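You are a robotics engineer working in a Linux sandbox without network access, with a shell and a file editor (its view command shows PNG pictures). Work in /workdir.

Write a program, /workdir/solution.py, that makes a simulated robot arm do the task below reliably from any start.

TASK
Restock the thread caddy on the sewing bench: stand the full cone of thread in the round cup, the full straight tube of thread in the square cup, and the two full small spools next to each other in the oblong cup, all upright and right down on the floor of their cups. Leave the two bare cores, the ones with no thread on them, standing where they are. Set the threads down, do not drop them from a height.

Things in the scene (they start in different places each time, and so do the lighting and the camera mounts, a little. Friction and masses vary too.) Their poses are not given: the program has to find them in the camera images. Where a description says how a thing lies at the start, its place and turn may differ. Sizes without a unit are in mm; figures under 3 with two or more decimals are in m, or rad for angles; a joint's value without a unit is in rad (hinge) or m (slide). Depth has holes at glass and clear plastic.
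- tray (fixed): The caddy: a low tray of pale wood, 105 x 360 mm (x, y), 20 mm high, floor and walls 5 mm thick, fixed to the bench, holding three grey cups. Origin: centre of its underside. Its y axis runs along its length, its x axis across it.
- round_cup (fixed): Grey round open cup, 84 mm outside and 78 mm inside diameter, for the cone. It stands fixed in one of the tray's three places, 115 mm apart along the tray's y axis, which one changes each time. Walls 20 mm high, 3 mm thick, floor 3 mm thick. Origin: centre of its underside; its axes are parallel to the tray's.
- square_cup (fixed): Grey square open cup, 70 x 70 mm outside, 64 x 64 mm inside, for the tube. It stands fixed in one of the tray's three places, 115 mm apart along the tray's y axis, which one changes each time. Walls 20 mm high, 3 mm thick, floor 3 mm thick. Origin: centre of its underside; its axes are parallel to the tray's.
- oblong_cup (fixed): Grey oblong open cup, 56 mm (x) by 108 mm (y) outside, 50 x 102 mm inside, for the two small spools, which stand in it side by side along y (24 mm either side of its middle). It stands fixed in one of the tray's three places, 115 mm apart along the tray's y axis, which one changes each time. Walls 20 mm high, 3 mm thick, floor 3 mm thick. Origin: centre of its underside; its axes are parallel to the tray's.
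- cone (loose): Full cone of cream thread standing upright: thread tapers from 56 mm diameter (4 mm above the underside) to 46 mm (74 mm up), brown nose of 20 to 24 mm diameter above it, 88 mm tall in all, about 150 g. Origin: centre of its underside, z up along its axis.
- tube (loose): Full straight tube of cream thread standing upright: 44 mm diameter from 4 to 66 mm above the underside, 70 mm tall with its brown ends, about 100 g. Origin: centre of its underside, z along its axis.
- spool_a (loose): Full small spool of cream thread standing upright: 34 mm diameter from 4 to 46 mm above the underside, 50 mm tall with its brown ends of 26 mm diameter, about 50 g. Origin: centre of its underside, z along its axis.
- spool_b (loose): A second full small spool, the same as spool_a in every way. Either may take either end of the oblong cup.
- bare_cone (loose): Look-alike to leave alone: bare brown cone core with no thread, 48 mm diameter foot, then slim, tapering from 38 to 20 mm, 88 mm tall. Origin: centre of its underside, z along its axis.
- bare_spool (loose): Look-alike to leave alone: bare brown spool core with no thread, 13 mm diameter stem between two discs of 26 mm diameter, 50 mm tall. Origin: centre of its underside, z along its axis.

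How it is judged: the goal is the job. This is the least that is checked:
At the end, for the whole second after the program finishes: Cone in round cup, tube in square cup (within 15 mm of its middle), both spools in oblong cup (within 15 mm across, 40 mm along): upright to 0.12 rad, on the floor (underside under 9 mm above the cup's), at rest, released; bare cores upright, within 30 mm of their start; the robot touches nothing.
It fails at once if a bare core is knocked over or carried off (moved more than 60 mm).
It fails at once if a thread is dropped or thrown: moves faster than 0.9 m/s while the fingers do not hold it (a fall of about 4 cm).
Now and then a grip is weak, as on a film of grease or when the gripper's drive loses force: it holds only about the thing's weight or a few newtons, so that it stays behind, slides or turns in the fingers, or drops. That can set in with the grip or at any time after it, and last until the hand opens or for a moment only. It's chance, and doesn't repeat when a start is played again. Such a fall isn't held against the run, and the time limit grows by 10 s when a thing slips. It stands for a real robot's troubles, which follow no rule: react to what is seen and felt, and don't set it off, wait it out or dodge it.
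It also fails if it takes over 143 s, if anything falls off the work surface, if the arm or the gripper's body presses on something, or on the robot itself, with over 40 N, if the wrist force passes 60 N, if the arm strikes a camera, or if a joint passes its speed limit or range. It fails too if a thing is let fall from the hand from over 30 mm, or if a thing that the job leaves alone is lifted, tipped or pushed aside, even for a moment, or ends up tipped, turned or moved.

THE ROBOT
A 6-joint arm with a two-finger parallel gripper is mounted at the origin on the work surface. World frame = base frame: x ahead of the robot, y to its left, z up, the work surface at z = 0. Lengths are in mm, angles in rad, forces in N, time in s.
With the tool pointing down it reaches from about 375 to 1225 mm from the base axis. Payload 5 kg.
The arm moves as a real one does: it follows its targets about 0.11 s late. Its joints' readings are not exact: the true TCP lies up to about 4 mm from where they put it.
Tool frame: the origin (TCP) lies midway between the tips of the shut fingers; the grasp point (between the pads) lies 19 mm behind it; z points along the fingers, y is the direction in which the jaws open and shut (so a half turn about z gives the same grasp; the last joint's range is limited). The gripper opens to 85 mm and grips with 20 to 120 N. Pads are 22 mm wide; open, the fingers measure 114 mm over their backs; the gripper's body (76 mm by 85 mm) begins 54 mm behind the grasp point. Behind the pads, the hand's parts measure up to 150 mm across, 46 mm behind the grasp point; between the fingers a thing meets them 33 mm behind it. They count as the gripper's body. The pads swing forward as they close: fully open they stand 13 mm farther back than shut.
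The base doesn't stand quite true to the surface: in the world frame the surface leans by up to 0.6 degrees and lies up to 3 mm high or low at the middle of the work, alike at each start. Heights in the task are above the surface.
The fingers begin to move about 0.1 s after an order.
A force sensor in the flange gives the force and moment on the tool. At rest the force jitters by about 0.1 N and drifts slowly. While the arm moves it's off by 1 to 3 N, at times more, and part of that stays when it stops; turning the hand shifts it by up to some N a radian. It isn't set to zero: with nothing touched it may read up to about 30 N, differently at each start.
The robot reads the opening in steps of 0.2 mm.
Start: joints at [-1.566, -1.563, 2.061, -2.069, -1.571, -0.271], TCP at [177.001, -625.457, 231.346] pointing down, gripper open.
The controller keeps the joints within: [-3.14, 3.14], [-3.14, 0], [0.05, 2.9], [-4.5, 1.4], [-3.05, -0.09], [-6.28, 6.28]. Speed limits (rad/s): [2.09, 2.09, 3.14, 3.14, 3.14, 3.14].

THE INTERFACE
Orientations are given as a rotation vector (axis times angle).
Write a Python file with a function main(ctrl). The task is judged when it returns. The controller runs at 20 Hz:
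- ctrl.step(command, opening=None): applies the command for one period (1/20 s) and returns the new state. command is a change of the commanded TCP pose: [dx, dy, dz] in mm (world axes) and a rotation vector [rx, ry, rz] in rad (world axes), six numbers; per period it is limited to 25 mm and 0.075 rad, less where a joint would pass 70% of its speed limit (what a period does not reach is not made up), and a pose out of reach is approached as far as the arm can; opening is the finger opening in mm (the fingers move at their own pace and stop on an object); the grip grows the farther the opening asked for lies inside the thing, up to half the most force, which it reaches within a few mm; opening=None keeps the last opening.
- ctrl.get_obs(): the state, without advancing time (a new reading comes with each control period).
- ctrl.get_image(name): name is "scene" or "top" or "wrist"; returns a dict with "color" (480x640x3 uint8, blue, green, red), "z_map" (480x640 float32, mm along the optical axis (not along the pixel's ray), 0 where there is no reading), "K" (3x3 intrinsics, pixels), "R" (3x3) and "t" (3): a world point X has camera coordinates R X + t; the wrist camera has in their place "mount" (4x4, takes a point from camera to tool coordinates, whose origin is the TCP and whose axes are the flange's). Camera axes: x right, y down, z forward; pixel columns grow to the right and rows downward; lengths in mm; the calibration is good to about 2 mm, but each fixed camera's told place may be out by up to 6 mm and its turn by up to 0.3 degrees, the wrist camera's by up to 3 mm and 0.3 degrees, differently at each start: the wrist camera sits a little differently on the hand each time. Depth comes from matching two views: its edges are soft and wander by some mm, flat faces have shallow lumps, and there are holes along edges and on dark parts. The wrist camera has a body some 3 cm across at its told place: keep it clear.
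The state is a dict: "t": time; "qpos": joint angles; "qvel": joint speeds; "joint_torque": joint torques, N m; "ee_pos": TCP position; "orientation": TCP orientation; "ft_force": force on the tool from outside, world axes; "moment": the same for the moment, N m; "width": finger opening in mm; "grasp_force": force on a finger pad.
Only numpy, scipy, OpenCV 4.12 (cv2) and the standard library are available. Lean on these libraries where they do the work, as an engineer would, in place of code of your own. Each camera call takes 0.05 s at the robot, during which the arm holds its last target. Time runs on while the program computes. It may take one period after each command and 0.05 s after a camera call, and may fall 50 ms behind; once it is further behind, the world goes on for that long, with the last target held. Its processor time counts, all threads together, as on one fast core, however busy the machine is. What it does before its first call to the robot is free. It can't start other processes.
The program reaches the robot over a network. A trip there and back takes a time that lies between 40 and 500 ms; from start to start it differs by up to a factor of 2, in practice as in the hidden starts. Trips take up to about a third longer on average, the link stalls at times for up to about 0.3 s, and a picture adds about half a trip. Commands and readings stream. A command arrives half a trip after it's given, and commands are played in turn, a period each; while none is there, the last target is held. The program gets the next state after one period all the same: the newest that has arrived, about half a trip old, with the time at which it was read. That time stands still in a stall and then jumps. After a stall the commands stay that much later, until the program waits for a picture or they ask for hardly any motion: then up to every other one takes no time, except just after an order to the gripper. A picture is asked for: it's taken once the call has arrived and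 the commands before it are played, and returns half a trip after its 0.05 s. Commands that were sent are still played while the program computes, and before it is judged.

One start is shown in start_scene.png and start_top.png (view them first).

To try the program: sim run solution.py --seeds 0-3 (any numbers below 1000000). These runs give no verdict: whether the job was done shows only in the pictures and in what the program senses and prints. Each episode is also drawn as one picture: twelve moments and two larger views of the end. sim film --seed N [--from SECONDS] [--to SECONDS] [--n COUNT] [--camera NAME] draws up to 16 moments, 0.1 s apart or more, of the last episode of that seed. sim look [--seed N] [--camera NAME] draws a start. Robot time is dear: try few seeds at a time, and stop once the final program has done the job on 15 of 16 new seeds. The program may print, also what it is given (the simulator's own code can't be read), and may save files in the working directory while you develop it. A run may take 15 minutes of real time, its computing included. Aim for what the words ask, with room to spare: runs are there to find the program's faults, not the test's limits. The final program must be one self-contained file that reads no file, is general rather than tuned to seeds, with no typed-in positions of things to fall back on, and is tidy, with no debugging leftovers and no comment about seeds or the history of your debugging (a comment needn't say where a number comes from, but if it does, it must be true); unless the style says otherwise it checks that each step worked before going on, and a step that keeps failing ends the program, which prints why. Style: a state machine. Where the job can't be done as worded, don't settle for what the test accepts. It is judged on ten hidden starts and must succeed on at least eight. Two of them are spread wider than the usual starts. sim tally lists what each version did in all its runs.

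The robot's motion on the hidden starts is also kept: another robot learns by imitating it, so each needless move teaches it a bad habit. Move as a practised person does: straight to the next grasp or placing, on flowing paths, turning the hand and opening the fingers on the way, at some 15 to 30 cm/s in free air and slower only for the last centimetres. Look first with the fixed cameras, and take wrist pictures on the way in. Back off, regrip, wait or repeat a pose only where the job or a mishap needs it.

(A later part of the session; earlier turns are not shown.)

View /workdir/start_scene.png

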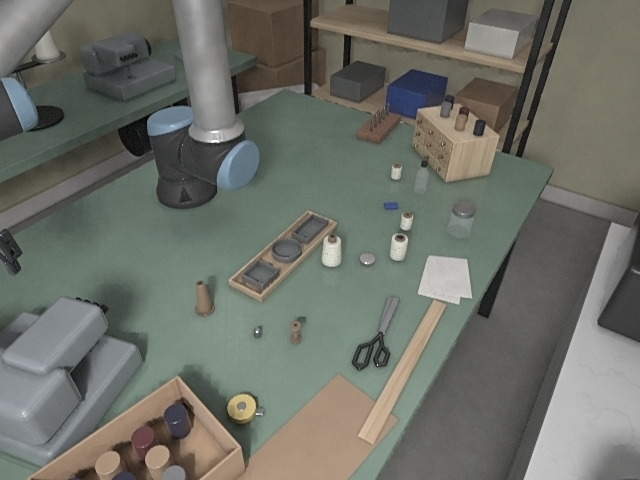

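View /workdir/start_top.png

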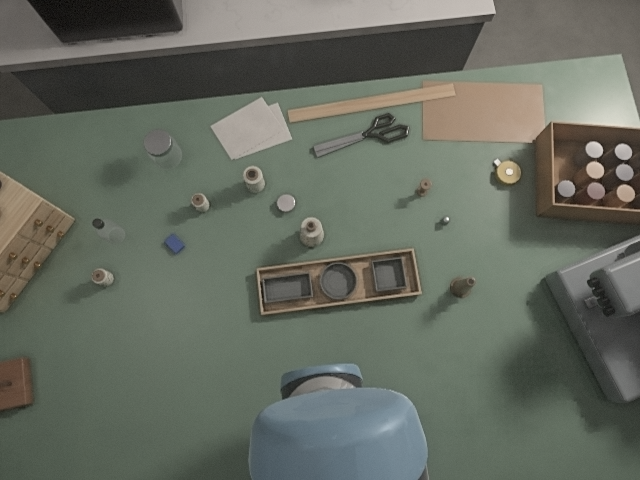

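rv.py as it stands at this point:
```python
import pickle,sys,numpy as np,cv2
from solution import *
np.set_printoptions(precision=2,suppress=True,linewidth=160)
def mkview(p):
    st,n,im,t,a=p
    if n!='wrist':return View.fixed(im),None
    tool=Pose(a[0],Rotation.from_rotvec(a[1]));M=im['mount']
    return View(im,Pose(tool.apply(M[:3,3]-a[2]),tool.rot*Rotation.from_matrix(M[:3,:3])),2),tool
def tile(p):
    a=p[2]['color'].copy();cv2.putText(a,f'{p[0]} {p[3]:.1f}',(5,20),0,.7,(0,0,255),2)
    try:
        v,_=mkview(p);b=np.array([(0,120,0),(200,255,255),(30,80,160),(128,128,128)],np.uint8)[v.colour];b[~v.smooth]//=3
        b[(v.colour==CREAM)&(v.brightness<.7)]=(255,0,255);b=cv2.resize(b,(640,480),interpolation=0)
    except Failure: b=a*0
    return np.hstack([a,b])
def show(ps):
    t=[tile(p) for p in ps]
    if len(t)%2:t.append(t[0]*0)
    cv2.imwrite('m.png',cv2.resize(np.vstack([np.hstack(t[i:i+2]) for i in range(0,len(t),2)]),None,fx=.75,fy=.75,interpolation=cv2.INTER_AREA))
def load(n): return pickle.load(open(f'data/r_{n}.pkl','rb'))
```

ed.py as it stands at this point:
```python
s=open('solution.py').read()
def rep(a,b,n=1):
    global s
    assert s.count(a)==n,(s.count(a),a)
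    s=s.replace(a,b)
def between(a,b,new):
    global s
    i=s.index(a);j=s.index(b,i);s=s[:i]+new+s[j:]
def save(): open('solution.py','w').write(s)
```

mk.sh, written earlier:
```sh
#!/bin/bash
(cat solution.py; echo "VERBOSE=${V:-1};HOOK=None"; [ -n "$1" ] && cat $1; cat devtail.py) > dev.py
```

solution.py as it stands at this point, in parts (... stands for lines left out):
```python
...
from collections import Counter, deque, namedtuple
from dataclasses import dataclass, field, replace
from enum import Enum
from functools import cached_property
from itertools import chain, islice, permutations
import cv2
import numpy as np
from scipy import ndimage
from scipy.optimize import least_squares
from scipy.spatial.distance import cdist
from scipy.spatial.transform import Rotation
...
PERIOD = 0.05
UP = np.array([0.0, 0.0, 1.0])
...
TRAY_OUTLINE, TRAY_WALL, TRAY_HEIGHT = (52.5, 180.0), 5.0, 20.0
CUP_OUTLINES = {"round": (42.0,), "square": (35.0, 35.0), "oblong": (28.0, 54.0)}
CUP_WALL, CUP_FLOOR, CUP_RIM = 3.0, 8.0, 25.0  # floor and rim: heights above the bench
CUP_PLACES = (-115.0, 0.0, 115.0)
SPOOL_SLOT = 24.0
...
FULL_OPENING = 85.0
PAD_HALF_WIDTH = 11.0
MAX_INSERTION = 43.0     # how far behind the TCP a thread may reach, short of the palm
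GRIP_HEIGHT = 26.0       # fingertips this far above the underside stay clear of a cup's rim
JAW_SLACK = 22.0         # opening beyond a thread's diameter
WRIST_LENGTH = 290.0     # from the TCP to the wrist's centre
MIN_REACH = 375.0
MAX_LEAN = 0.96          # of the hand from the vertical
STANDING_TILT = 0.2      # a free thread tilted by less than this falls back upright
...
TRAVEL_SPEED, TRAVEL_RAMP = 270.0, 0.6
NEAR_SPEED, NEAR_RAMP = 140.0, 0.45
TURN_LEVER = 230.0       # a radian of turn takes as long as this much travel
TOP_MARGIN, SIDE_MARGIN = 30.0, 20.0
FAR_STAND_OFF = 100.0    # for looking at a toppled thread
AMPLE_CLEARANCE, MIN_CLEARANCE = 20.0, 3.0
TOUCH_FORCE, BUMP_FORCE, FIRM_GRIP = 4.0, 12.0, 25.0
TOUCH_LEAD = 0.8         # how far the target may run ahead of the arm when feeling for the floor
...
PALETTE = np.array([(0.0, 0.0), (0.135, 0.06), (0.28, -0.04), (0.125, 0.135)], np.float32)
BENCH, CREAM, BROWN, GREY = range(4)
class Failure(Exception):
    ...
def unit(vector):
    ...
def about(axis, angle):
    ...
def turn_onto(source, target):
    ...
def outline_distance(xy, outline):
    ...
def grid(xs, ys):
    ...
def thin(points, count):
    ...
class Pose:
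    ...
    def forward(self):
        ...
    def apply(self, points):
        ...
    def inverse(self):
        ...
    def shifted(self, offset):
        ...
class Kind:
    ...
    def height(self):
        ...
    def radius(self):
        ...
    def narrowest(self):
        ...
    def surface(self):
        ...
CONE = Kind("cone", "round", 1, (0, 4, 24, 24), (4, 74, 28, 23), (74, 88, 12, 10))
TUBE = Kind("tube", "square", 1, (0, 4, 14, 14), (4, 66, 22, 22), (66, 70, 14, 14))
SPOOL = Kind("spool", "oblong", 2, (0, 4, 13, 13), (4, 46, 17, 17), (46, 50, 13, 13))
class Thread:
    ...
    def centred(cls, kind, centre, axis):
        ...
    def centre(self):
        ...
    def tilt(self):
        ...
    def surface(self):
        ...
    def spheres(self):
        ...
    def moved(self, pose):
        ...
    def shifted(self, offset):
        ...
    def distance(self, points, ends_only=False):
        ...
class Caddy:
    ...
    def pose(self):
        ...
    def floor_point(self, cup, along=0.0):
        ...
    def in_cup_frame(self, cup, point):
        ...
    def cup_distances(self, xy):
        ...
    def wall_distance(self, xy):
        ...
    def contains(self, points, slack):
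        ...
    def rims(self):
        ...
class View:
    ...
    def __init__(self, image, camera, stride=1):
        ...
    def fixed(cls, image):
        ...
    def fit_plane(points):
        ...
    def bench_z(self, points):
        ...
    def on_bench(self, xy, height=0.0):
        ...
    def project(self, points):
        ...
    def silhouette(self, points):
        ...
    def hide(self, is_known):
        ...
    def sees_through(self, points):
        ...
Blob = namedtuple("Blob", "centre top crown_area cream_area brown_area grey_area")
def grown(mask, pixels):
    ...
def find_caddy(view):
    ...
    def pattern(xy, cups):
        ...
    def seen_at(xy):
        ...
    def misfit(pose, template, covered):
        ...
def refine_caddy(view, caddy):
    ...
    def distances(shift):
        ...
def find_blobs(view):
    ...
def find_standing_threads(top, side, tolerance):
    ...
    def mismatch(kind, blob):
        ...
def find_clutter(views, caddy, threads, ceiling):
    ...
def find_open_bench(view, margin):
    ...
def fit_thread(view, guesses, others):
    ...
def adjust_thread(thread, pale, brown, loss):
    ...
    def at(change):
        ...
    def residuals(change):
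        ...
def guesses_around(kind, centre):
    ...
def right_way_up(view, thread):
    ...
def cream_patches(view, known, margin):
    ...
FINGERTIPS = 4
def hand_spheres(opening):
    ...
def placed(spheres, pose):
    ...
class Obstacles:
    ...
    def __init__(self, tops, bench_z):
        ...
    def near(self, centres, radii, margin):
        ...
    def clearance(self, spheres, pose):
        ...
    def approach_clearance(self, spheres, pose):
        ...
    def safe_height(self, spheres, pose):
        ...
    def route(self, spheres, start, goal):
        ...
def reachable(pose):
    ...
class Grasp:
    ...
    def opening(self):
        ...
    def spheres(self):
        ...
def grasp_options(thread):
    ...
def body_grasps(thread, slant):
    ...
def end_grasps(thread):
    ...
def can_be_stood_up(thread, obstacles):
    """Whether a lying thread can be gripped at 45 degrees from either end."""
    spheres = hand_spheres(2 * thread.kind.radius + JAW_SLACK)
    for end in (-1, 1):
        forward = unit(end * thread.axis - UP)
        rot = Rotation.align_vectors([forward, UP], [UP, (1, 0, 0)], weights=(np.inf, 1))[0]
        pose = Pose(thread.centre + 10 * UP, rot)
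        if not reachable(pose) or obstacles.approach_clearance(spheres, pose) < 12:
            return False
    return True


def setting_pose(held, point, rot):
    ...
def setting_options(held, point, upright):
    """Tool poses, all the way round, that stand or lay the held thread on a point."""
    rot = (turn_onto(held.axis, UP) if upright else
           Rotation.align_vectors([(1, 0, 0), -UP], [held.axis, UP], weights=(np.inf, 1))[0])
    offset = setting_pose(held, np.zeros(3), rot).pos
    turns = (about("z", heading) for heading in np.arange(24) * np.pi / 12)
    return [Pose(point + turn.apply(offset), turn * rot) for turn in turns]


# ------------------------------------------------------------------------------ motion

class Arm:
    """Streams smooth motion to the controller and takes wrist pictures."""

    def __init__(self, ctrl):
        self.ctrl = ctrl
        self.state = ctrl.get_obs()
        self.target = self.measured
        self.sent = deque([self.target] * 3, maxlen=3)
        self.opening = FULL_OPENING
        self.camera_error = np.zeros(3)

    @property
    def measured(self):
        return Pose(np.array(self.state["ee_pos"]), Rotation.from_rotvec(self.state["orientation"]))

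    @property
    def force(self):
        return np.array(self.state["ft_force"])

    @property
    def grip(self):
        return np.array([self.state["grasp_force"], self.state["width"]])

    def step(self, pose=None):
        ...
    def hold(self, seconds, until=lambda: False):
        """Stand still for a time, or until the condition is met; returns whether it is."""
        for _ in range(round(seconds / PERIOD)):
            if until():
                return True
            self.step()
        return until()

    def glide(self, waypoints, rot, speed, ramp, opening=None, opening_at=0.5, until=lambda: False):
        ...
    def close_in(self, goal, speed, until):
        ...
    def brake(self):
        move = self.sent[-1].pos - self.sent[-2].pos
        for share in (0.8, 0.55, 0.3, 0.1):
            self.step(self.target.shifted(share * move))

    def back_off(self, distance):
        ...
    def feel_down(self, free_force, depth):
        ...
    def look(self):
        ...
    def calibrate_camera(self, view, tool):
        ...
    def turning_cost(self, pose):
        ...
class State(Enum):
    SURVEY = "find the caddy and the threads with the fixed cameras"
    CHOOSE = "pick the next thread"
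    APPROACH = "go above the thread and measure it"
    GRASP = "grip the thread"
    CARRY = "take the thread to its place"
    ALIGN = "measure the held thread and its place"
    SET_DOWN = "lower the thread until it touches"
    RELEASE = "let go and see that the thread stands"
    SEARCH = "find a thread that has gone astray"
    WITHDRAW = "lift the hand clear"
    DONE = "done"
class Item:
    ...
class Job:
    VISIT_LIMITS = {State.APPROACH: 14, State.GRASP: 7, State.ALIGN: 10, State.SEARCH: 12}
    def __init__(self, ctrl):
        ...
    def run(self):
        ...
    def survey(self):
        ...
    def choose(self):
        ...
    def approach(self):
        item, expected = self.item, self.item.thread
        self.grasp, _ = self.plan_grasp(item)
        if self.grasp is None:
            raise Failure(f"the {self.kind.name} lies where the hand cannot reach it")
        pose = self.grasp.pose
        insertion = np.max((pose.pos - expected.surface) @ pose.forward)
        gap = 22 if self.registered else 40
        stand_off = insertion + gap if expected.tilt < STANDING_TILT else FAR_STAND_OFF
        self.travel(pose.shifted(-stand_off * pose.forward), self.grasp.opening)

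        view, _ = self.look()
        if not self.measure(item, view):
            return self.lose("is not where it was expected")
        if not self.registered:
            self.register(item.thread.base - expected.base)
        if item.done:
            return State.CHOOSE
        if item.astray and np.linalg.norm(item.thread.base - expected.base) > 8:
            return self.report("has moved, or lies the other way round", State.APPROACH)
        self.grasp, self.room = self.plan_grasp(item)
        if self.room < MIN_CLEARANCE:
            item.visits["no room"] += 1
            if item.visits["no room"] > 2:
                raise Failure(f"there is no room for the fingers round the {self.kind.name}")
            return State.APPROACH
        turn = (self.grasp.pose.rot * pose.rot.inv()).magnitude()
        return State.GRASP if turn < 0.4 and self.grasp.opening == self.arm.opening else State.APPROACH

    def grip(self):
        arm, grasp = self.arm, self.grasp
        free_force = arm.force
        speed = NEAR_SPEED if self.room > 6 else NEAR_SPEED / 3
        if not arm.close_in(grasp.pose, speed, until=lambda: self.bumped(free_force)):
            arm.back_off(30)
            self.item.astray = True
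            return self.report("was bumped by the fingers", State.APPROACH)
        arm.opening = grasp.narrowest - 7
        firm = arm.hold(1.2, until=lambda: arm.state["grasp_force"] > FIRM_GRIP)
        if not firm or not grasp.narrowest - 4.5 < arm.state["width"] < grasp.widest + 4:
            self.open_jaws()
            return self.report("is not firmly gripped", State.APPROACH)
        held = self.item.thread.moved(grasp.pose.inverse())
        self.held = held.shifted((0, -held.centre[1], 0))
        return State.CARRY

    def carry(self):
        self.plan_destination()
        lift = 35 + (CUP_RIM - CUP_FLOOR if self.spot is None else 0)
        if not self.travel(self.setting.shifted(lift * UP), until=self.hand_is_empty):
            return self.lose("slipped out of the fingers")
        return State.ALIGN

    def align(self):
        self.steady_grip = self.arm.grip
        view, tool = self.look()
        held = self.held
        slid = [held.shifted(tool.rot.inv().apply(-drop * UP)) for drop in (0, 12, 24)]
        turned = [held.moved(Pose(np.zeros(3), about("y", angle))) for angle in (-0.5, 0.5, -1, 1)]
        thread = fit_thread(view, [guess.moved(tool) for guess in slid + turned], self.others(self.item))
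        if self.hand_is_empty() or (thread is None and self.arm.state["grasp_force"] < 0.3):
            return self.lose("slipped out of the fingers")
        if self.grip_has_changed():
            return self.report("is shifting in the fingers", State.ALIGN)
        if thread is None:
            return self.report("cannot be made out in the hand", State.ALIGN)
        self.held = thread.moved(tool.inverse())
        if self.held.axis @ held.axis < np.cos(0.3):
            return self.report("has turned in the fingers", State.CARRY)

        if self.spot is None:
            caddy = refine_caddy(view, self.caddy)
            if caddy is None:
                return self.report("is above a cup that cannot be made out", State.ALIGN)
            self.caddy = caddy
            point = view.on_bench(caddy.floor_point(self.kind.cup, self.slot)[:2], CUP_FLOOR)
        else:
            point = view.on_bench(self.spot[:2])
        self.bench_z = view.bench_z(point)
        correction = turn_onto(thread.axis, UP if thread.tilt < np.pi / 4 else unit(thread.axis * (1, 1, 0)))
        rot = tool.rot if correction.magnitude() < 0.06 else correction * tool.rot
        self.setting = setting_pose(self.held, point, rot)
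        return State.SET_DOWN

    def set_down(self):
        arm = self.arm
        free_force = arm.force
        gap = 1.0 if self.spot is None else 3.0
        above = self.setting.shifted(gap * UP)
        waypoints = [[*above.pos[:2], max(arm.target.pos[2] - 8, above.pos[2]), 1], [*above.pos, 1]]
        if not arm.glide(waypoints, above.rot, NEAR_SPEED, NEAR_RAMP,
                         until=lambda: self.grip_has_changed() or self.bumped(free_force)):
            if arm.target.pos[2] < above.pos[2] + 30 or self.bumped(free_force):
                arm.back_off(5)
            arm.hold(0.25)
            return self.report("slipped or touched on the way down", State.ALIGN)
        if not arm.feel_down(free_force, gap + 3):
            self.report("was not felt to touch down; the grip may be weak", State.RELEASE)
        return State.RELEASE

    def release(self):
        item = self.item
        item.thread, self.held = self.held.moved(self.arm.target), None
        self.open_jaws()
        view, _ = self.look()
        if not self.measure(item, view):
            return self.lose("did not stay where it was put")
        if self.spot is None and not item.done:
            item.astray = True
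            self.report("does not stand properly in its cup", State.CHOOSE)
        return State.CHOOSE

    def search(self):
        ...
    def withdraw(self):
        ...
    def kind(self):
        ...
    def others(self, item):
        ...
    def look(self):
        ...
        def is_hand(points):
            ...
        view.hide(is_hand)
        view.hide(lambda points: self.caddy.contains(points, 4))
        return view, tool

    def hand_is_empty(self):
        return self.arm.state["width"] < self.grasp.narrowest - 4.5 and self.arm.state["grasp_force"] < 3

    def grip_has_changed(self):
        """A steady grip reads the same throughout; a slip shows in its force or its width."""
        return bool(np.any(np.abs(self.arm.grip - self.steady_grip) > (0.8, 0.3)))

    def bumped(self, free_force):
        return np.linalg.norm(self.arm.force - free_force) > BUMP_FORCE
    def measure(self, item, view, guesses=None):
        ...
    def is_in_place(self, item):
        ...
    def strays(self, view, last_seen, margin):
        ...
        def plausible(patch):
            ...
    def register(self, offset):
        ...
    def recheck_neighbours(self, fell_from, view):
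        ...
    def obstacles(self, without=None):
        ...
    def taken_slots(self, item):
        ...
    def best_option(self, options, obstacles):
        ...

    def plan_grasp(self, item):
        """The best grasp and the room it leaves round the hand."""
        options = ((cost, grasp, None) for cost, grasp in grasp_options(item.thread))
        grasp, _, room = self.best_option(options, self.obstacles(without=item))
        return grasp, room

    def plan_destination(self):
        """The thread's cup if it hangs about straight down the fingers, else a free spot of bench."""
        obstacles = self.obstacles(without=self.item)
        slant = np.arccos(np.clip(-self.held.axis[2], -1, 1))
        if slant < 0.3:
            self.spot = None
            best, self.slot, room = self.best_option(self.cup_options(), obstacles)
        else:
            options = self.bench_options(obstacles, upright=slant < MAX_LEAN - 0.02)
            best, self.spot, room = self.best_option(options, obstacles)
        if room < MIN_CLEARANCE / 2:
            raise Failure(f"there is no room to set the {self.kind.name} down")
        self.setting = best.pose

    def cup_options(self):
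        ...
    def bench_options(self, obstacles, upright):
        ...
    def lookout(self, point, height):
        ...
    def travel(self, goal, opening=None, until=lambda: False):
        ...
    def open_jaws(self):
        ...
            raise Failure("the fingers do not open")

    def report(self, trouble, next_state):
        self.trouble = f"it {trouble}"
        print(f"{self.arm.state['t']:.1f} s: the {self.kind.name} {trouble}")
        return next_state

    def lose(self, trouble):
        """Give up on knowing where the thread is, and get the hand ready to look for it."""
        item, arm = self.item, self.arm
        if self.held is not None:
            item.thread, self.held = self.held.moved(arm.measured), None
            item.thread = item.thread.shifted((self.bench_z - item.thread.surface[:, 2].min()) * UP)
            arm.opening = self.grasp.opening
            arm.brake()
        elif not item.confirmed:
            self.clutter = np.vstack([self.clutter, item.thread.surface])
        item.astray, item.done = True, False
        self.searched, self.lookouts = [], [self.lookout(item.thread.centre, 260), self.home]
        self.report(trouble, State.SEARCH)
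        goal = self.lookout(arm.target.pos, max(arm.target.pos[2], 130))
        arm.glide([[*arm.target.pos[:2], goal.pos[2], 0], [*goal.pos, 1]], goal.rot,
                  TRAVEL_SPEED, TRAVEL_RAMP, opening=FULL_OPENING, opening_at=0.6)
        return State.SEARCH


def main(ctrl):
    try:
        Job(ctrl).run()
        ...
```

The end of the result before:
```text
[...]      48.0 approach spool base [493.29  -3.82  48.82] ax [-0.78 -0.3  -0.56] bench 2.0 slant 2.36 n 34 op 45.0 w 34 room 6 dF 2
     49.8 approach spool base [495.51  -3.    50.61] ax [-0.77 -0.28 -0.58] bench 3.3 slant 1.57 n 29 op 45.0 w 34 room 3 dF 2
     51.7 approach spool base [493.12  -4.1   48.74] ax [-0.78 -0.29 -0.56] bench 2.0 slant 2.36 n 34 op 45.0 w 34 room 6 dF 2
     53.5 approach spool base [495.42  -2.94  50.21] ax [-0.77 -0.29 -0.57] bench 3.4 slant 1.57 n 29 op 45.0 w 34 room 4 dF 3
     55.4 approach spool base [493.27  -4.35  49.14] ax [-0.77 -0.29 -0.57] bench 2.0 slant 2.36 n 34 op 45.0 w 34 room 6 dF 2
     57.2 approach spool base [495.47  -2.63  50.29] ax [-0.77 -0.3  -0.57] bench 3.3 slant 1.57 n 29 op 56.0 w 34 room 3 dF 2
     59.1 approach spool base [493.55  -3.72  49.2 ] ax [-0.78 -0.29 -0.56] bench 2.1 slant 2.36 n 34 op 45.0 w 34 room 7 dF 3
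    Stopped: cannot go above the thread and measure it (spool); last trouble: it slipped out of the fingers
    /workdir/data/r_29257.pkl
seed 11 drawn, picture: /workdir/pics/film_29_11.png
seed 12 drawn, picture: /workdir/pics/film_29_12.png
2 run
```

```bash
cd /workdir; python3 - <<'E'
from rv import *
log=load(93138)[0]
for a,b in((4.0,5.1),(7.9,8.9)):print([(round(l[3]['ee_pos'][2]),round(l[3]['width'],1),round(l[3]['grasp_force'],1)) for l in log if a<l[3]['t']<b])
log=load(29257)[0]
for l in log:
    if 15<l[3]['t']<16.3:print(round(l[3]['t'],2),l[1][:3],l[2],l[3]['ee_pos'],round(l[3]['width'],1),round(l[3]['grasp_force'],1),l[3]['ft_force'])
E
```

```text
[(24, 55.9, 0.0), (23, 53.5, 0.0), (23, 46.4, 0.0), (23, 39.1, 0.0), (23, 32.2, 57.1), (24, 32.0, 58.6), (24, 32.0, 58.6), (24, 32.0, 58.7), (24, 32.0, 58.6), (24, 32.6, 31.6), (25, 33.7, 6.0), (28, 34.0, 2.4), (32, 34.0, 0.8), (37, 33.5, 1.2), (42, 33.3, 0.9), (49, 27.8, 0.0), (55, 27.1, 0.0), (61, 27.1, 0.0), (66, 27.1, 0.0), (71, 29.5, 0.0), (74, 36.6, 0.0), (76, 44.0, 0.0)]
[(23, 39.1, 0.0), (23, 32.0, 56.4), (24, 32.0, 58.9), (24, 32.0, 58.9), (24, 32.0, 58.9), (24, 32.0, 59.0), (24, 32.2, 48.3), (26, 33.3, 7.9), (28, 33.5, 2.9), (32, 33.5, 2.0), (37, 33.5, 1.4), (43, 33.3, 0.6), (49, 27.8, 0.0), (56, 27.1, 0.0), (62, 27.1, 0.0), (67, 27.1, 0.0), (71, 29.5, 0.0), (75, 36.6, 0.0), (77, 44.0, 0.0)]
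15.19 [ 0.02  0.02 -0.16] 37 [477.71  68.92  89.67] 42.6 61.1 [ 4.82 16.05 -5.18]
15.23 [ 0.06  0.06 -0.72] 37 [477.73  68.92  89.66] 42.6 61.1 [ 4.77 15.9  -5.07]
15.29 [ 0.12  0.12 -1.75] 37 [477.73  68.92  89.66] 42.6 61.1 [ 4.67 15.78 -5.18]
15.34 [ 0.16  0.16 -3.08] 45.024 [477.74  68.93  89.63] 42.6 61.1 [ 4.74 16.   -5.28]
15.38 [ 0.17  0.17 -4.42] 45.024 [477.78  68.95  89.48] 42.6 61.1 [ 4.73 16.04 -5.1 ]
15.44 [ 0.14  0.14 -5.46] 45.024 [477.89  69.03  88.73] 42.6 61.1 [ 5.16 16.82 -4.84]
15.49 [ 0.09  0.09 -6.03] 37 [478.05  69.1   87.15] 42.6 61.1 [ 4.78 16.8  -4.16]
15.53 [ 0.03  0.03 -6.2 ] 37 [478.22  69.19  85.06] 44.4 0.0 [ 4.26 16.   -2.88]
15.59 [-0.39 -0.5  14.  ] 37 [478.51  69.34  80.77] 45.1 0.0 [ 4.77 17.16 -3.29]
15.64 [0.   0.   0.13] 37 [478.74  69.47  75.96] 45.1 0.0 [ 6.45 16.12 -0.49]
15.68 [0.   0.   0.46] 37 [478.77  69.53  71.33] 42.6 8.5 [ 1.42 16.5  10.49]
15.73 [0.   0.   0.83] 37 [479.84  68.98  69.87] 40.6 54.9 [-5.34 15.47 37.43]
15.78 [0.   0.   1.08] 37 [478.83  69.17  72.05] 40.0 60.5 [ 3.76 16.52 -5.8 ]
15.84 [0.   0.   1.08] 37 [478.34  69.24  74.54] 40.0 60.5 [ 4.08 16.05 -5.19]
15.88 [0.   0.   0.83] 37 [478.29  69.22  75.7 ] 40.0 60.5 [ 4.22 16.09 -5.76]
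15.93 [0.   0.   0.46] 37 [478.22  69.21  76.77] 40.0 60.5 [ 4.13 16.13 -5.62]
15.99 [0.   0.   0.13] 37 [478.16  69.21  77.96] 40.0 60.5 [ 4.3  16.4  -5.53]
16.04 [0. 0. 0.] 37 [478.15  69.21  78.96] 40.0 60.5 [ 4.57 16.19 -5.22]
16.08 [0. 0. 0.] 37 [478.16  69.21  79.68] 40.0 60.5 [ 4.5  16.5  -4.81]
16.14 [0. 0. 0.] 37 [478.18  69.21  80.38] 40.0 60.5 [ 4.39 15.94 -4.82]
16.19 [0. 0. 0.] 37 [478.18  69.21  80.68] 40.0 60.5 [ 4.65 16.06 -4.94]
16.24 [0. 0. 0.] 37 [478.19  69.2   80.81] 40.0 60.5 [ 4.77 16.14 -4.96]
16.29 [0. 0. 0.] 37 [478.15  69.21  80.84] 40.0 60.5 [ 4.73 16.07 -5.09]
```

```bash
cd /workdir; python3 - <<'E'
from ed import *
rep('''            if arm.target.pos[2] < above.pos[2] + 30 or self.bumped(free_force):
                arm.back_off(5)
            arm.hold(0.25)
''','''            arm.back_off(5)
''')
between("        self.grasp, self.room = self.plan_grasp(item)\n","    def grip(self):",'''        if self.adjust_grasp():
            return State.GRASP
        item.visits["no room"] += 1
        if item.visits["no room"] > 3:
            raise Failure(f"there is no room for the fingers round the {self.kind.name}")
        return State.APPROACH

''')
rep('''    def plan_destination(self):''','''    def adjust_grasp(self):
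        """Take the best grasp that the hand can go straight into as it is; returns whether there is one."""
        arm = self.arm
        options = ((cost, grasp, None) for cost, grasp in grasp_options(self.item.thread)
                   if grasp.opening == arm.opening and grasp.pose.rot.approx_equal(arm.target.rot, 0.3))
        grasp, _, self.room = self.best_option(options, self.obstacles(without=self.item))
        if self.room < MIN_CLEARANCE - 1:
            return False
        self.grasp = grasp
        return True

    def plan_destination(self):''')
between("    def carry(self):","    def align(self):",'''    def carry(self):
        """A grip that goes weak as the thread leaves the bench is put back to be taken afresh."""
        arm, origin = self.arm, self.item.thread
        from_bench = origin.tilt < STANDING_TILT and origin.base[2] < self.bench_z + 3

        def weak_at_lift_off():
            return (from_bench and self.grip_is_weak()
                    and np.linalg.norm(arm.measured.pos - self.grasp.pose.pos) < 25)

        self.plan_destination()
        lift = 35 + (CUP_RIM - CUP_FLOOR if self.spot is None else 0)
        if self.travel(self.setting.shifted(lift * UP), until=lambda: self.hand_is_empty() or weak_at_lift_off()):
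            return State.ALIGN
        if not self.hand_is_empty():
            arm.brake()
            arm.hold(0.3, until=self.hand_is_empty)
        if self.hand_is_empty():
            return self.lose("slipped out of the fingers")
        if not self.grip_is_weak():
            return self.report("was loose in the fingers for a moment", State.CARRY)
        self.spot = origin.base
        return self.report("is only weakly gripped", State.ALIGN)

''')
rep('''    def grip_has_changed(self):''','''    def grip_is_weak(self):
        return self.arm.state["grasp_force"] < FIRM_GRIP

    def grip_has_changed(self):''')
rep('''until=lambda: arm.state["grasp_force"] > FIRM_GRIP)''','''until=lambda: not self.grip_is_weak())''')
rep('''        if self.spot is None and not item.done:
            item.astray = True
            self.report("does not stand properly in its cup", State.CHOOSE)
        return State.CHOOSE
''','''        if item.done:
            return State.CHOOSE
        item.astray = True
        if self.spot is None:
            return self.report("does not stand properly in its cup", State.APPROACH)
        return State.GRASP if item.thread.tilt < STANDING_TILT and self.adjust_grasp() else State.APPROACH
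''')
rep('''        if not arm.feel_down(free_force, gap + 3):
            self.report("was not felt to touch down; the grip may be weak", State.RELEASE)
''','''        if not arm.feel_down(free_force, gap + (1 if self.grip_is_weak() else 3)):
            return self.report("was not felt to touch down, as happens with a weak grip", State.RELEASE)
''')
rep('''                return True
            self.step(self.target.shifted(UP * np.clip(''','''                return True
            if actual < lowest + 0.3:
                break
            self.step(self.target.shifted(UP * np.clip(''')
between("    def lose(self, trouble):","def main(",'''    def lose(self, trouble):
        """Give up on knowing where the thread is, and get ready to look for it."""
        item, arm = self.item, self.arm
        if self.held is not None:
            thread, self.held = self.held.moved(arm.measured), None
            item.thread = thread.shifted((self.bench_z - thread.surface[:, 2].min()) * UP)
            arm.opening = self.grasp.opening
            arm.brake()
            self.open_jaws()
        elif not item.confirmed:
            self.clutter = np.vstack([self.clutter, item.thread.surface])
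        item.astray, item.done = True, False
        self.searched, self.lookouts = [], [self.lookout(item.thread.centre, 240), self.home]
        return self.report(trouble, State.SEARCH)


''')
rep('''        move = self.sent[-1].pos - self.sent[-2].pos
        for share in (0.8, 0.55, 0.3, 0.1):
''','''        move = self.sent[-1].pos - self.sent[-2].pos
        for share in (0.7, 0.4, 0.15, 0.0) if move.any() else ():
''')
import ed;ed.save()
E
cat > i3.py <<'E'
def _mk():
    S={'seen':set(),'on':None,'i':0}
    def hook(rec,op):
        j=rec.job
        # weaken each thread's first grip at lift-off until the hand is told to open
        if rec.name=='carry' and id(j.item) not in S['seen']:
            S['i']+=1
            if S['i']==2:
                S['i']=0;S['seen'].add(id(j.item));S['on']=(op,j.kind.narrowest+{CONE:2.2,TUBE:-.1,SPOOL:-.35 if len(S['seen'])%2 else .3}[j.kind])
        if S['on']:
            if op==S['on'][0]: return S['on'][1]
            S['on']=None
        return op
    return hook
HOOK=_mk()
E
./mk.sh i3.py;  sim run dev.py --seeds 13 | cut -c1-170 | grep -v -e survey
```

```text
seed 13: ran (53.15 s, 0.37 s of it while the program computed)
  peaks (forces smoothed over 0.04 s; joint_speed as a share of its limit): {'wrist_N': 18.28, 'joint_speed': 0.25}
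  printed:
      0.9 approach spool base [ 421.93 -281.06    0.3 ] ax [0. 0. 1.] bench 0.2 slant 0.00 n 34 op 56.0 w 34 room 20 dF 2
      3.5 grip     spool w 31.7 f 58 dF 11
    5.5 s: the spool is only weakly gripped
      4.7 carry    spool  dF 10
      5.5 align    spool held [-0.2   0.08 26.  ] [-0. -0. -1.] corr [ -4.37  -7.77 -21.07] dF 0
      5.8 set_down spool touch dz -0.32 dF 9
      7.7 release  spool in cup [-146.16 -339.91   -7.77] ax [0. 0. 1.] done False dF 11
      8.3 grip     spool w 31.7 f 59 dF 14
      9.1 carry    spool  dF 12
     11.1 align    spool held [-0.05 -0.01 26.53] [ 0.  0. -1.] corr [  0.62   0.63 -48.46] dF 0
     11.4 set_down spool touch dz 0.04 dF 13
     12.8 release  spool in cup [  0.05 -24.17   0.12] ax [0. 0. 1.] done True dF 15
     13.3 approach tube  base [645.76 187.77   4.88] ax [0. 0. 1.] bench 4.8 slant 0.00 n 44 op 66.0 w 44 room 20 dF 2
     15.0 grip     tube  w 42.6 f 61 dF 4
    17.0 s: the tube is only weakly gripped
     16.2 carry    tube   dF 4
     17.0 align    tube  held [-5.82 -1.6  50.08] [ 0.01  0.03 -1.  ] corr [ 2.47  2.66 -0.03] dF 0
    19.0 s: the tube was not felt to touch down, as happens with a weak grip
     17.3 set_down tube  touch dz -0.79 dF 2
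     19.0 release  tube  in cup [ 30.32 262.16  -6.23] ax [0. 0. 1.] done False dF 1
     19.5 grip     tube  w 42.6 f 61 dF 4
     20.4 carry    tube   dF 6
     22.2 align    tube  held [-0.32  0.28 27.48] [-0.   -0.01 -1.  ] corr [ -0.61  -0.6  -52.08] dF 0
    24.5 s: the tube was not felt to touch down, as happens with a weak grip
     22.7 set_down tube  touch dz -0.74 dF 4
     24.5 release  tube  in cup [-0.16 -0.21  0.01] ax [0. 0. 1.] done True dF 2
     25.0 approach spool base [ 605.38 -360.26    0.52] ax [0. 0. 1.] bench 0.5 slant 0.00 n 34 op 56.0 w 34 room 20 dF 2
     27.2 grip     spool w 31.7 f 59 dF 1
    29.2 s: the spool is only weakly gripped
     28.4 carry    spool  dF 5
     29.2 align    spool held [ 6.35  2.11 48.24] [ 0.  0. -1.] corr [ 0.47 -1.69 -0.14] dF 0
    31.2 s: the spool was not felt to touch down, as happens with a weak grip
     29.4 set_down spool touch dz -0.77 dF 1
     31.2 release  spool in cup [  41.11 -399.62   -9.85] ax [0. 0. 1.] done False dF 0
     31.7 grip     spool w 31.7 f 60 dF 4
     32.6 carry    spool  dF 6
     35.0 align    spool held [-0.04 -0.2  26.38] [-0.    0.01 -1.  ] corr [  1.15   1.11 -50.57] dF 0
     35.3 set_down spool touch dz -0.01 dF 10
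     36.7 release  spool in cup [ 0.11 23.95  0.16] ax [0. 0. 1.] done True dF 13
     37.2 approach cone  base [511.86 225.86   4.59] ax [0. 0. 1.] bench 4.5 slant 0.00 n 46 op 78.0 w 56 room 20 dF 3
     38.9 grip     cone  w 46.4 f 60 dF 13
    41.3 s: the cone is only weakly gripped
     40.4 carry    cone   dF 17
     41.3 align    cone  held [-0.34 -0.31 45.26] [ 0.    0.01 -1.  ] corr [ -3.3   19.83 -51.34] dF 0
     41.6 set_down cone  touch dz -0.46 dF 8
     43.8 release  cone  in cup [-104.89  403.33   -6.93] ax [0. 0. 1.] done False dF 9
     44.3 grip     cone  w 46.4 f 59 dF 19
     45.2 carry    cone   dF 17
     47.6 align    cone  held [ 0.22 -0.68 45.76] [-0.    0.01 -1.  ] corr [ -3.32  -1.35 -52.64] dF 0
    48.6 s: the cone slipped or touched on the way down
     47.9 set_down cone  touch dz 54.43 dF 3
     48.6 align    cone  held [ 0.19 -0.2  52.7 ] [-0.01  0.   -1.  ] corr [ -3.24  -1.2  -49.93] dF 0
     48.8 set_down cone  touch dz -0.62 dF 9
     50.4 release  cone  in cup [-0.19 -0.17 -0.44] ax [0. 0. 1.] done True dF 10
     51.0 withdraw cone   dF 3
    The caddy is restocked.
    /workdir/data/r_18738.pkl
seed 13 drawn, picture: /workdir/pics/film_30_13.png
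1 run
```

```bash
cd /workdir; awk 'length>112{print FILENAME": "FNR": "length}' solution.py; wc -l solution.py; sed -n 1,520p solution.py
```

```bash
cd /workdir; sed -n 521,930p solution.py
```

```bash
cd /workdir; sed -n '931,$p' solution.py
```

```text
solution.py: 1028: 114
1358 solution.py
"""Restock the thread caddy: cone, tube and two spools, each stood upright in its cup.

The fixed cameras give the layout. One wrist picture above each thread and one above its
cup give the exact poses, and the thread is set down by touch. A thread that slips out of
the fingers is searched for, stood up again if it has toppled, and fetched anew.

Lengths are in mm, angles in rad, forces in N, all in the robot's base frame.
"""
from collections import Counter, deque, namedtuple
from dataclasses import dataclass, field, replace
from enum import Enum
from functools import cached_property
from itertools import chain, islice, permutations

import cv2
import numpy as np
from scipy import ndimage
from scipy.optimize import least_squares
from scipy.spatial.distance import cdist
from scipy.spatial.transform import Rotation

cv2.setNumThreads(1)

PERIOD = 0.05
UP = np.array([0.0, 0.0, 1.0])

# The caddy. Outlines are half sizes; a single number is a radius.
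TRAY_OUTLINE, TRAY_WALL, TRAY_HEIGHT = (52.5, 180.0), 5.0, 20.0
CUP_OUTLINES = {"round": (42.0,), "square": (35.0, 35.0), "oblong": (28.0, 54.0)}
CUP_WALL, CUP_FLOOR, CUP_RIM = 3.0, 8.0, 25.0  # floor and rim: heights above the bench
CUP_PLACES = (-115.0, 0.0, 115.0)
SPOOL_SLOT = 24.0

# The hand.
FULL_OPENING = 85.0
PAD_HALF_WIDTH = 11.0
MAX_INSERTION = 43.0     # how far behind the TCP a thread may reach, short of the palm
GRIP_HEIGHT = 26.0       # fingertips this far above the underside stay clear of a cup's rim
JAW_SLACK = 22.0         # opening beyond a thread's diameter
WRIST_LENGTH = 290.0     # from the TCP to the wrist's centre
MIN_REACH = 375.0
MAX_LEAN = 0.96          # of the hand from the vertical
STANDING_TILT = 0.2      # a free thread tilted by less than this falls back upright

# Motion.
TRAVEL_SPEED, TRAVEL_RAMP = 270.0, 0.6
NEAR_SPEED, NEAR_RAMP = 140.0, 0.45
TURN_LEVER = 230.0       # a radian of turn takes as long as this much travel
TOP_MARGIN, SIDE_MARGIN = 30.0, 20.0
FAR_STAND_OFF = 100.0    # for looking at a toppled thread
AMPLE_CLEARANCE, MIN_CLEARANCE = 20.0, 3.0
TOUCH_FORCE, BUMP_FORCE, FIRM_GRIP = 4.0, 12.0, 25.0
TOUCH_LEAD = 0.8         # how far the target may run ahead of the arm when feeling for the floor

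# Colours as (log red/green, log blue/green), relative to those of the bench.
PALETTE = np.array([(0.0, 0.0), (0.135, 0.06), (0.28, -0.04), (0.125, 0.135)], np.float32)
BENCH, CREAM, BROWN, GREY = range(4)


class Failure(Exception):
    """A step keeps failing; the message says why."""


# ---------------------------------------------------------------------------- geometry

def unit(vector):
    return vector / np.linalg.norm(vector)


def about(axis, angle):
    return Rotation.from_euler(axis, angle)


def turn_onto(source, target):
    """The shortest rotation that takes one direction to another."""
    return Rotation.align_vectors([target], [source])[0]


def outline_distance(xy, outline):
    """Signed distance of points from a centred circle or rectangle."""
    if len(outline) == 1:
        return np.hypot(xy[..., 0], xy[..., 1]) - outline[0]
    return np.maximum(np.abs(xy[..., 0]) - outline[0], np.abs(xy[..., 1]) - outline[1])


def grid(xs, ys):
    return np.stack(np.meshgrid(xs, ys, indexing="ij"), axis=-1)


def thin(points, count):
    return points[::len(points) // count + 1]


@dataclass(frozen=True)
class Pose:
    pos: np.ndarray
    rot: Rotation

    @property
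    def forward(self):
        return self.rot.apply(UP)

    def apply(self, points):
        return self.rot.apply(points) + self.pos

    def inverse(self):
        return Pose(-self.rot.inv().apply(self.pos), self.rot.inv())

    def shifted(self, offset):
        return Pose(self.pos + offset, self.rot)


@dataclass(frozen=True)
class Kind:
    """A type of thread. Each part is a frustum (bottom z, top z, bottom radius, top radius)."""
    name: str
    cup: str
    count: int
    foot: tuple
    body: tuple
    head: tuple

    @property
    def height(self):
        return self.head[1]

    @property
    def radius(self):
        return self.body[2]

    @property
    def narrowest(self):
        """The least diameter of the thread body."""
        return 2 * self.body[3]

    @cached_property
    def surface(self):
        """Rings of points on the surface, about the underside's centre."""
        angles = np.linspace(0, 2 * np.pi, 20, endpoint=False)
        rings = [np.c_[r * np.cos(angles), r * np.sin(angles), np.full(len(angles), z)]
                 for z0, z1, r0, r1 in (self.foot, self.body, self.head)
                 for z, r in np.linspace((z0, r0), (z1, r1), 2 + int(z1 - z0) // 12)]
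        return np.vstack(rings)


CONE = Kind("cone", "round", 1, (0, 4, 24, 24), (4, 74, 28, 23), (74, 88, 12, 10))
TUBE = Kind("tube", "square", 1, (0, 4, 14, 14), (4, 66, 22, 22), (66, 70, 14, 14))
SPOOL = Kind("spool", "oblong", 2, (0, 4, 13, 13), (4, 46, 17, 17), (46, 50, 13, 13))


@dataclass(frozen=True)
class Thread:
    """A thread at a pose: the centre of its underside and its axis, pointing to its top."""
    kind: Kind
    base: np.ndarray
    axis: np.ndarray

    @classmethod
    def centred(cls, kind, centre, axis):
        return cls(kind, centre - axis * kind.height / 2, axis)

    @property
    def centre(self):
        return self.base + self.axis * self.kind.height / 2

    @property
    def tilt(self):
        return np.arccos(np.clip(self.axis[2], -1, 1))

    @property
    def surface(self):
        return turn_onto(UP, self.axis).apply(self.kind.surface) + self.base

    @property
    def spheres(self):
        """Rows (x, y, z, radius) that roughly fill the thread."""
        radius = self.kind.radius
        return np.array([[*(self.base + z * self.axis), radius]
                         for z in (radius, self.kind.height - radius)])

    def moved(self, pose):
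        return Thread(self.kind, pose.apply(self.base), pose.rot.apply(self.axis))

    def shifted(self, offset):
        return replace(self, base=self.base + offset)

    def distance(self, points, ends_only=False):
        """Signed distance of points from the thread's surface, or from its brown ends alone."""
        kind = self.kind
        offset = points - self.base
        z = offset @ self.axis
        rho = np.sqrt(np.maximum(np.einsum("ij,ij->i", offset, offset) - z * z, 0))
        middle = kind.height / 2    # the ends run on into the body, so that no face lies inside it
        parts = [(kind.foot, 0, middle), (kind.head, middle, kind.height), (kind.body, *kind.body[:2])]
        distances = []
        for (z0, z1, r0, r1), low, high in parts[:2 if ends_only else 3]:
            radial = rho - np.interp(z, (z0, z1), (r0, r1))
            axial = np.maximum(low - z, z - high)
            distances.append(np.hypot(np.maximum(radial, 0), np.maximum(axial, 0))
                             + np.minimum(np.maximum(radial, axial), 0))
        return np.min(distances, axis=0)


@dataclass(frozen=True)
class Caddy:
    """The tray's pose (origin on the bench) and each cup's place along it."""
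    origin: np.ndarray
    yaw: float
    places: dict

    @property
    def pose(self):
        return Pose(self.origin, about("z", self.yaw))

    def floor_point(self, cup, along=0.0):
        return self.pose.apply([0.0, self.places[cup] + along, CUP_FLOOR])

    def in_cup_frame(self, cup, point):
        return self.pose.inverse().apply(point) - [0.0, self.places[cup], CUP_FLOOR]

    def cup_distances(self, xy):
        """Signed distance of points, given in the tray's frame, from each cup's outside."""
        return [outline_distance(xy - (0.0, y), CUP_OUTLINES[cup]) for cup, y in self.places.items()]

    def wall_distance(self, xy):
        """Distance of points, given in the tray's frame, from the middle of the nearest wall."""
        walls = [d + CUP_WALL / 2 for d in self.cup_distances(xy)]
        return np.abs(walls + [outline_distance(xy, TRAY_OUTLINE) + TRAY_WALL / 2]).min(axis=0)

    def contains(self, points, slack):
        """Which points are part of the caddy's floors or walls."""
        local = self.pose.inverse().apply(points)
        on_wall = (self.wall_distance(local[:, :2]) < 2 + slack) & (local[:, 2] < CUP_RIM + slack)
        return (outline_distance(local, TRAY_OUTLINE) < slack) & (on_wall | (local[:, 2] < CUP_FLOOR + slack))

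    @cached_property
    def rims(self):
        xy = grid(np.arange(-50, 51, 4.0), np.arange(-178, 179, 4.0)).reshape(-1, 2)
        xy = xy[self.wall_distance(xy) <= 2]
        of_cup = np.min(self.cup_distances(xy), axis=0) < 2
        return self.pose.apply(np.c_[xy, np.where(of_cup, CUP_RIM, TRAY_HEIGHT)])


# -------------------------------------------------------------------------- perception

class View:
    """A picture as world points, with their colour class and height above the bench."""

    def __init__(self, image, camera, stride=1):
        self.camera = camera
        self.K = image["K"] / [[stride], [stride], [1]]
        colour = cv2.GaussianBlur(image["color"], (3, 3), 0)[::stride, ::stride]
        depth = np.ascontiguousarray(image["z_map"][::stride, ::stride])
        self.depth, self.valid = depth, depth > 0
        rows, cols = np.indices(depth.shape, np.float32)
        pixels = np.dstack([cols * depth, rows * depth, depth])
        to_world = np.c_[camera.rot.as_matrix() @ np.linalg.inv(self.K), camera.pos]
        self.points = cv2.transform(pixels, to_world)
        self.pixel_size = depth / self.K[0, 0]
        relief = cv2.morphologyEx(depth, cv2.MORPH_GRADIENT, np.ones((3, 3)))
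        self.smooth = self.valid & (relief < 14 * self.pixel_size)

        blue, green, red = cv2.split(cv2.log(colour.astype(np.float32) + 1))
        redness, blueness = red - green, blue - green
        bench = self.valid & (redness < -0.04) & (np.abs(self.points[..., 2]) < 25)
        if bench.sum() < 300:
            raise Failure("the bench is not to be seen in a picture")
        self.plane = self.fit_plane(thin(self.points[bench], 1500))
        self.height = self.points[..., 2] - self.bench_z(self.points)
        redness, blueness, brightness = (channel - np.median(thin(channel[bench], 1500))
                                         for channel in (redness, blueness, green))
        self.redness, self.brightness = redness, np.exp(brightness)
        self.colour = np.argmin([(redness - r) ** 2 + (blueness - b) ** 2 for r, b in PALETTE], axis=0)
        self.loose = self.smooth & (self.height > 6) & (self.height < 330)

    @classmethod
    def fixed(cls, image):
        return cls(image, Pose(image["t"], Rotation.from_matrix(image["R"])).inverse())

    @staticmethod
    def fit_plane(points):
        terms = np.c_[points[:, :2], np.ones(len(points))]
        plane = np.array([0, 0, np.median(points[:, 2])])
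        for band in (10, 5, 3):
            near = np.abs(terms @ plane - points[:, 2]) < band
            plane = np.linalg.lstsq(terms[near], points[near, 2], rcond=None)[0]
        return plane

    def bench_z(self, points):
        return points[..., 0] * self.plane[0] + points[..., 1] * self.plane[1] + self.plane[2]

    def on_bench(self, xy, height=0.0):
        return np.concatenate([xy, self.bench_z(xy)[..., None] + height], axis=-1)

    def project(self, points):
        rays = self.camera.inverse().apply(points.reshape(-1, 3)) @ self.K.T
        return (rays[:, :2] / rays[:, 2:]).reshape(*points.shape[:-1], 2).astype(np.float32)

    def silhouette(self, points):
        mask = np.zeros(self.valid.shape, np.uint8)
        cv2.fillConvexPoly(mask, cv2.convexHull(self.project(points).round().astype(np.int32)), 1)
        return mask > 0

    def hide(self, is_known):
        """Leave out of the loose points those that a test puts down to something known."""
        if self.loose.any():
            self.loose[self.loose] = ~is_known(self.points[self.loose].astype(float))

    def sees_through(self, points):
        """The share of the points in view that have nothing in front of them."""
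        cols, rows = self.project(points).round().astype(int).T
        inside = (rows >= 0) & (rows < self.depth.shape[0]) & (cols >= 0) & (cols < self.depth.shape[1])
        depths = self.camera.inverse().apply(points)[inside, 2]
        return np.sum(self.depth[rows[inside], cols[inside]] > depths + 2) / max(inside.sum(), 1)


Blob = namedtuple("Blob", "centre top crown_area cream_area brown_area grey_area")


def grown(mask, pixels):
    return cv2.dilate(mask.astype(np.uint8), np.ones((2 * pixels + 1,) * 2)) > 0


def find_caddy(view):
    """Match the caddy's colour pattern to the overhead view, mapped square onto the bench."""
    def pattern(xy, cups):
        """One channel each for bench, wood and cups, at points in the tray's frame."""
        tray = outline_distance(xy, TRAY_OUTLINE)
        cup = np.min(cups, axis=0) < 0
        return np.dstack([(tray > 0) & (tray < 12), (tray <= 0) & ~cup, cup]).astype(np.float32)

    def seen_at(xy):
        pixels = view.project(view.on_bench(xy, TRAY_HEIGHT - 2))
        return cv2.remap(classes, pixels, None, cv2.INTER_LINEAR)

    neutral = (view.colour == GREY) | (view.colour == CREAM)
    classes = np.dstack([view.colour == BENCH, view.colour == BROWN, neutral]).astype(np.float32)
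    classes[np.abs(view.height) > 35] = 0

    cell = 6.0
    area = grid(np.arange(150, 1050, cell), np.arange(-600, 600, cell))
    plan = seen_at(area)
    patch = grid(*[np.arange(-33, 34) * cell] * 2)
    matches = []
    for yaw in np.arange(-np.pi / 2, np.pi / 2, 0.12):
        xy = patch @ about("z", yaw).as_matrix()[:2, :2]
        template = pattern(xy, [outline_distance(xy - (0, y), (33, 42)) for y in CUP_PLACES])
        template /= template.sum(axis=(0, 1))
        _, score, _, (col, row) = cv2.minMaxLoc(cv2.matchTemplate(plan, template, cv2.TM_CCORR))
        matches.append((score, *area[row + 33, col + 33], yaw))
    rough = np.array(max(matches)[1:])

    local = grid(np.arange(-63, 64, 3.0), np.arange(-189, 190, 3.0))
    fits = []
    for order in permutations(CUP_OUTLINES):
        places = dict(zip(order, CUP_PLACES))
        template = pattern(local, Caddy(np.zeros(3), 0.0, places).cup_distances(local))
        fits.append((places, cv2.GaussianBlur(template, (0, 0), 1.0), template.any(axis=2)))

    def misfit(pose, template, covered):
        seen = seen_at(local @ about("z", pose[2]).as_matrix()[:2, :2].T + pose[:2])
        return (cv2.GaussianBlur(seen, (0, 0), 1.0) - template)[covered].ravel()

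    pose = rough
    for _ in range(2):
        places, *model = min(fits, key=lambda fit: np.square(misfit(pose, *fit[1:])).sum())
        scale = np.array([1, 1, 0.008])
        result = least_squares(lambda step: misfit(pose + (step - 10) * scale, *model),
                               np.full(3, 10.0), diff_step=0.05, max_nfev=8)
        pose = pose + (result.x - 10) * scale
    if np.mean(np.square(result.fun)) > 0.08:
        return None
    return Caddy(np.array([pose[0], pose[1], 0.0]), pose[2], places)


def refine_caddy(view, caddy):
    """Fit the caddy's walls to a wrist view; None if they do not match."""
    def distances(shift):
        turn = about("z", shift[2] / 100).as_matrix()[:2, :2]
        return caddy.wall_distance((walls - pivot - shift[:2]) @ turn + pivot)

    near_tall = grown(view.valid & (view.height > CUP_RIM + 6), 5)
    walls = view.points[view.valid & ~near_tall & (view.height > 15)].astype(float)
    walls = caddy.pose.inverse().apply(walls)[:, :2]
    walls = thin(walls[outline_distance(walls, TRAY_OUTLINE) < 14], 400)
    if len(walls) < 60:
        return None
    pivot = walls.mean(axis=0)
    shifts = grid(*[np.arange(-14, 15, 2.0)] * 2).reshape(-1, 2)
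    costs = np.minimum(caddy.wall_distance(thin(walls, 150) - shifts[:, None]), 5).mean(axis=1)
    start = np.r_[shifts[np.argmin(costs + 0.01 * np.linalg.norm(shifts, axis=1))], 0.0]
    shift = least_squares(lambda s: np.r_[distances(s), 0.1 * s], start,
                          loss="cauchy", f_scale=2.5, ftol=1e-4).x
    if np.mean(distances(shift) < 4) < 0.7:
        return None
    turn = about("z", shift[2] / 100)
    origin = caddy.pose.apply(np.r_[pivot + shift[:2], 0] - turn.apply(np.r_[pivot, 0]))
    origin[2] = view.bench_z(view.camera.pos)
    return Caddy(origin, caddy.yaw + shift[2] / 100, caddy.places)


def find_blobs(view):
    """Free-standing things of a thread's height in the overhead view, with a few measures each."""
    height = cv2.GaussianBlur(np.where(view.valid, view.height, 0), (0, 0), 1.2)
    reach = np.hypot(view.points[..., 0], view.points[..., 1])
    peaks = ((height == cv2.dilate(height, np.ones((11, 11)))) & (height > 35) & (height < 105)
             & view.valid & (reach > 320) & (reach < 1050))
    blobs = []
    for row, col in sorted(np.argwhere(peaks), key=lambda peak: -height[tuple(peak)]):
        window = np.s_[max(row - 28, 0):row + 29, max(col - 28, 0):col + 29]
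        valid, heights, colour = view.valid[window], view.height[window], view.colour[window]
        xy, pixel_area = view.points[window][..., :2], view.pixel_size[row, col] ** 2
        centre = view.points[row, col, :2]
        for _ in range(3):
            spread = np.linalg.norm(xy - centre, axis=2)
            crown = valid & (spread < 30) & (heights > 0.75 * height[row, col])
            centre = xy[crown].mean(axis=0) if crown.any() else centre
        if not crown.any() or any(np.linalg.norm(centre - blob.centre) < 35 for blob in blobs):
            continue
        body = valid & (spread < 34) & (heights > 15)
        around = grown(body, 6) & ~grown(body, 2)
        if np.mean((colour[around] == BENCH) | (valid & (heights < 8))[around]) > 0.4:
            cream = body & (colour == CREAM) & (view.brightness[window] > 0.95)
            blobs.append(Blob(centre.astype(float), np.percentile(heights[crown], 90),
                              *(pixel_area * np.sum(mask) for mask in
                                (crown, cream, crown & (colour == BROWN), body & (colour == GREY)))))
    return blobs


def find_standing_threads(top, side, tolerance):
    """The full threads: blobs of the right height and girth, with a brown top and cream flanks."""
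    flank = side.valid & (side.colour == CREAM) & (side.brightness > 1) & (np.abs(side.height - 55) < 43)
    flank_xy, flank_areas = side.points[flank][:, :2], np.square(side.pixel_size[flank])

    def mismatch(kind, blob):
        disc = np.pi * kind.narrowest ** 2 / 4
        cream = blob.cream_area + flank_areas[np.linalg.norm(flank_xy - blob.centre, axis=1) < 34].sum()
        return np.square([(blob.top - kind.height) / 6, np.log(blob.crown_area / (0.7 * disc)) / 0.3,
                          min(cream / disc - 0.7, 0) / 0.15, min(blob.brown_area - 100, 0) / 30,
                          max(blob.grey_area / disc - 0.1, 0) / 0.1]).sum()

    blobs, threads = find_blobs(top), []
    for kind in (CONE, TUBE, SPOOL):
        blobs.sort(key=lambda blob: mismatch(kind, blob))
        best = [blob for blob in blobs[:kind.count] if mismatch(kind, blob) < tolerance]
        threads += [Thread(kind, np.r_[blob.centre, 0.0], UP) for blob in best]
        blobs = blobs[len(best):]
    return threads


def find_clutter(views, caddy, threads, ceiling):
    """Tops (x, y, height) of all else on the bench. What is above the ceiling is the robot."""
    top, others = views[0], views[1:]
    tray = outline_distance(caddy.pose.inverse().apply(top.points.reshape(-1, 3)), TRAY_OUTLINE)
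    known = grown(np.any([top.silhouette(t.surface + top.bench_z(t.base) * UP) for t in threads],
                         axis=0), 4)
    raised = top.height > np.where(top.colour == BENCH, 16, 7)
    solid = top.valid & raised & ~known & (tray.reshape(known.shape) > 8)
    glass = cv2.morphologyEx((~top.valid).astype(np.uint8), cv2.MORPH_OPEN, np.ones((6, 6)))
    lid = grown(glass, 10) & solid & top.smooth & (top.height > 50)
    tops = np.dstack([top.points[..., :2], top.height])
    points = [tops[solid]]
    points += [tops[lid] + (12 * np.cos(a), 12 * np.sin(a), 0) for a in np.arange(8) * np.pi / 4]
    points += [view.points[view.smooth & (view.height > 120)] for view in others]
    points = np.vstack(points)
    reach = np.hypot(points[:, 0], points[:, 1])
    points = points[(reach > 310) & (reach < 1100) & (points[:, 2] < ceiling)]
    points = points[np.argsort(-points[:, 2])]
    cells = np.round(points[:, :2] / 6) @ (1, 1000)
    return points[np.unique(cells, return_index=True)[1]].astype(float)


def find_open_bench(view, margin):
    """Points (x, y) within reach that have plain, empty bench for a margin of pixels round them."""
    plain = (view.colour == BENCH) & (np.abs(view.height) < 8)
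    plain = cv2.medianBlur(plain.astype(np.uint8), 5) > 0
    spots = view.points[::10, ::10][(~grown(~plain, margin) & view.valid)[::10, ::10]][:, :2]
    reach = np.linalg.norm(spots, axis=1)
    return spots[(reach > 330) & (reach < 1050) & (spots[:, 0] > 150)].astype(float)


def fit_thread(view, guesses, others):
    """Fit a thread to a wrist view from each guess in turn; None if no fit is convincing.

    A convincing fit explains most points near it, and the camera does not see through it.
    """
    first, kind = guesses[0], guesses[0].kind
    usable = view.loose & (view.colour != GREY) & (view.brightness > 0.3)
    points, is_brown = view.points[usable].astype(float), view.colour[usable] == BROWN
    keep = np.linalg.norm(points - first.centre, axis=1) < kind.height / 2 + 40
    for other in others:
        keep[keep] = other.distance(points[keep]) > 4
    pale, brown = points[keep & ~is_brown], points[keep & is_brown]

    best, best_score = None, 0
    for thread in guesses:
        for gate, loss in ((22, "soft_l1"), (5, "cauchy")):
            thread = adjust_thread(thread, thin(pale[thread.distance(pale) < gate], 250),
                                   thin(brown[thread.distance(brown, True) < gate / 2], 80), loss)
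        body, ends = thread.distance(pale), thread.distance(brown, True)
        on_body, on_ends = np.sum(np.abs(body) < 1.8), np.sum(np.abs(ends) < 1.8)
        share = (on_body + on_ends) / max(np.sum(body < 10) + np.sum(ends < 5), 1)
        hollow = view.sees_through(thread.centre + 0.82 * (thread.surface - thread.centre))
        pixel_area = (np.linalg.norm(thread.centre - view.camera.pos) / view.K[0, 0]) ** 2
        score = (on_body + on_ends) * share * (1 - 3 * hollow)
        if share > 0.75 and hollow < 0.1 and on_body * pixel_area > 120 and score > best_score:
            best, best_score = thread, score
            if thread.axis @ first.axis > 0.995 and share > 0.92 and hollow < 0.03 and on_ends > 30:
                break
    return best


def adjust_thread(thread, pale, brown, loss):
    """Least-squares pose of a thread from pale points on its body and brown ones on its ends."""
    if len(pale) < 20:
        return thread
    across = turn_onto(UP, thread.axis).as_matrix()[:, :2] / 30

    def at(change):
        return Thread.centred(thread.kind, thread.centre + change[:3],
```

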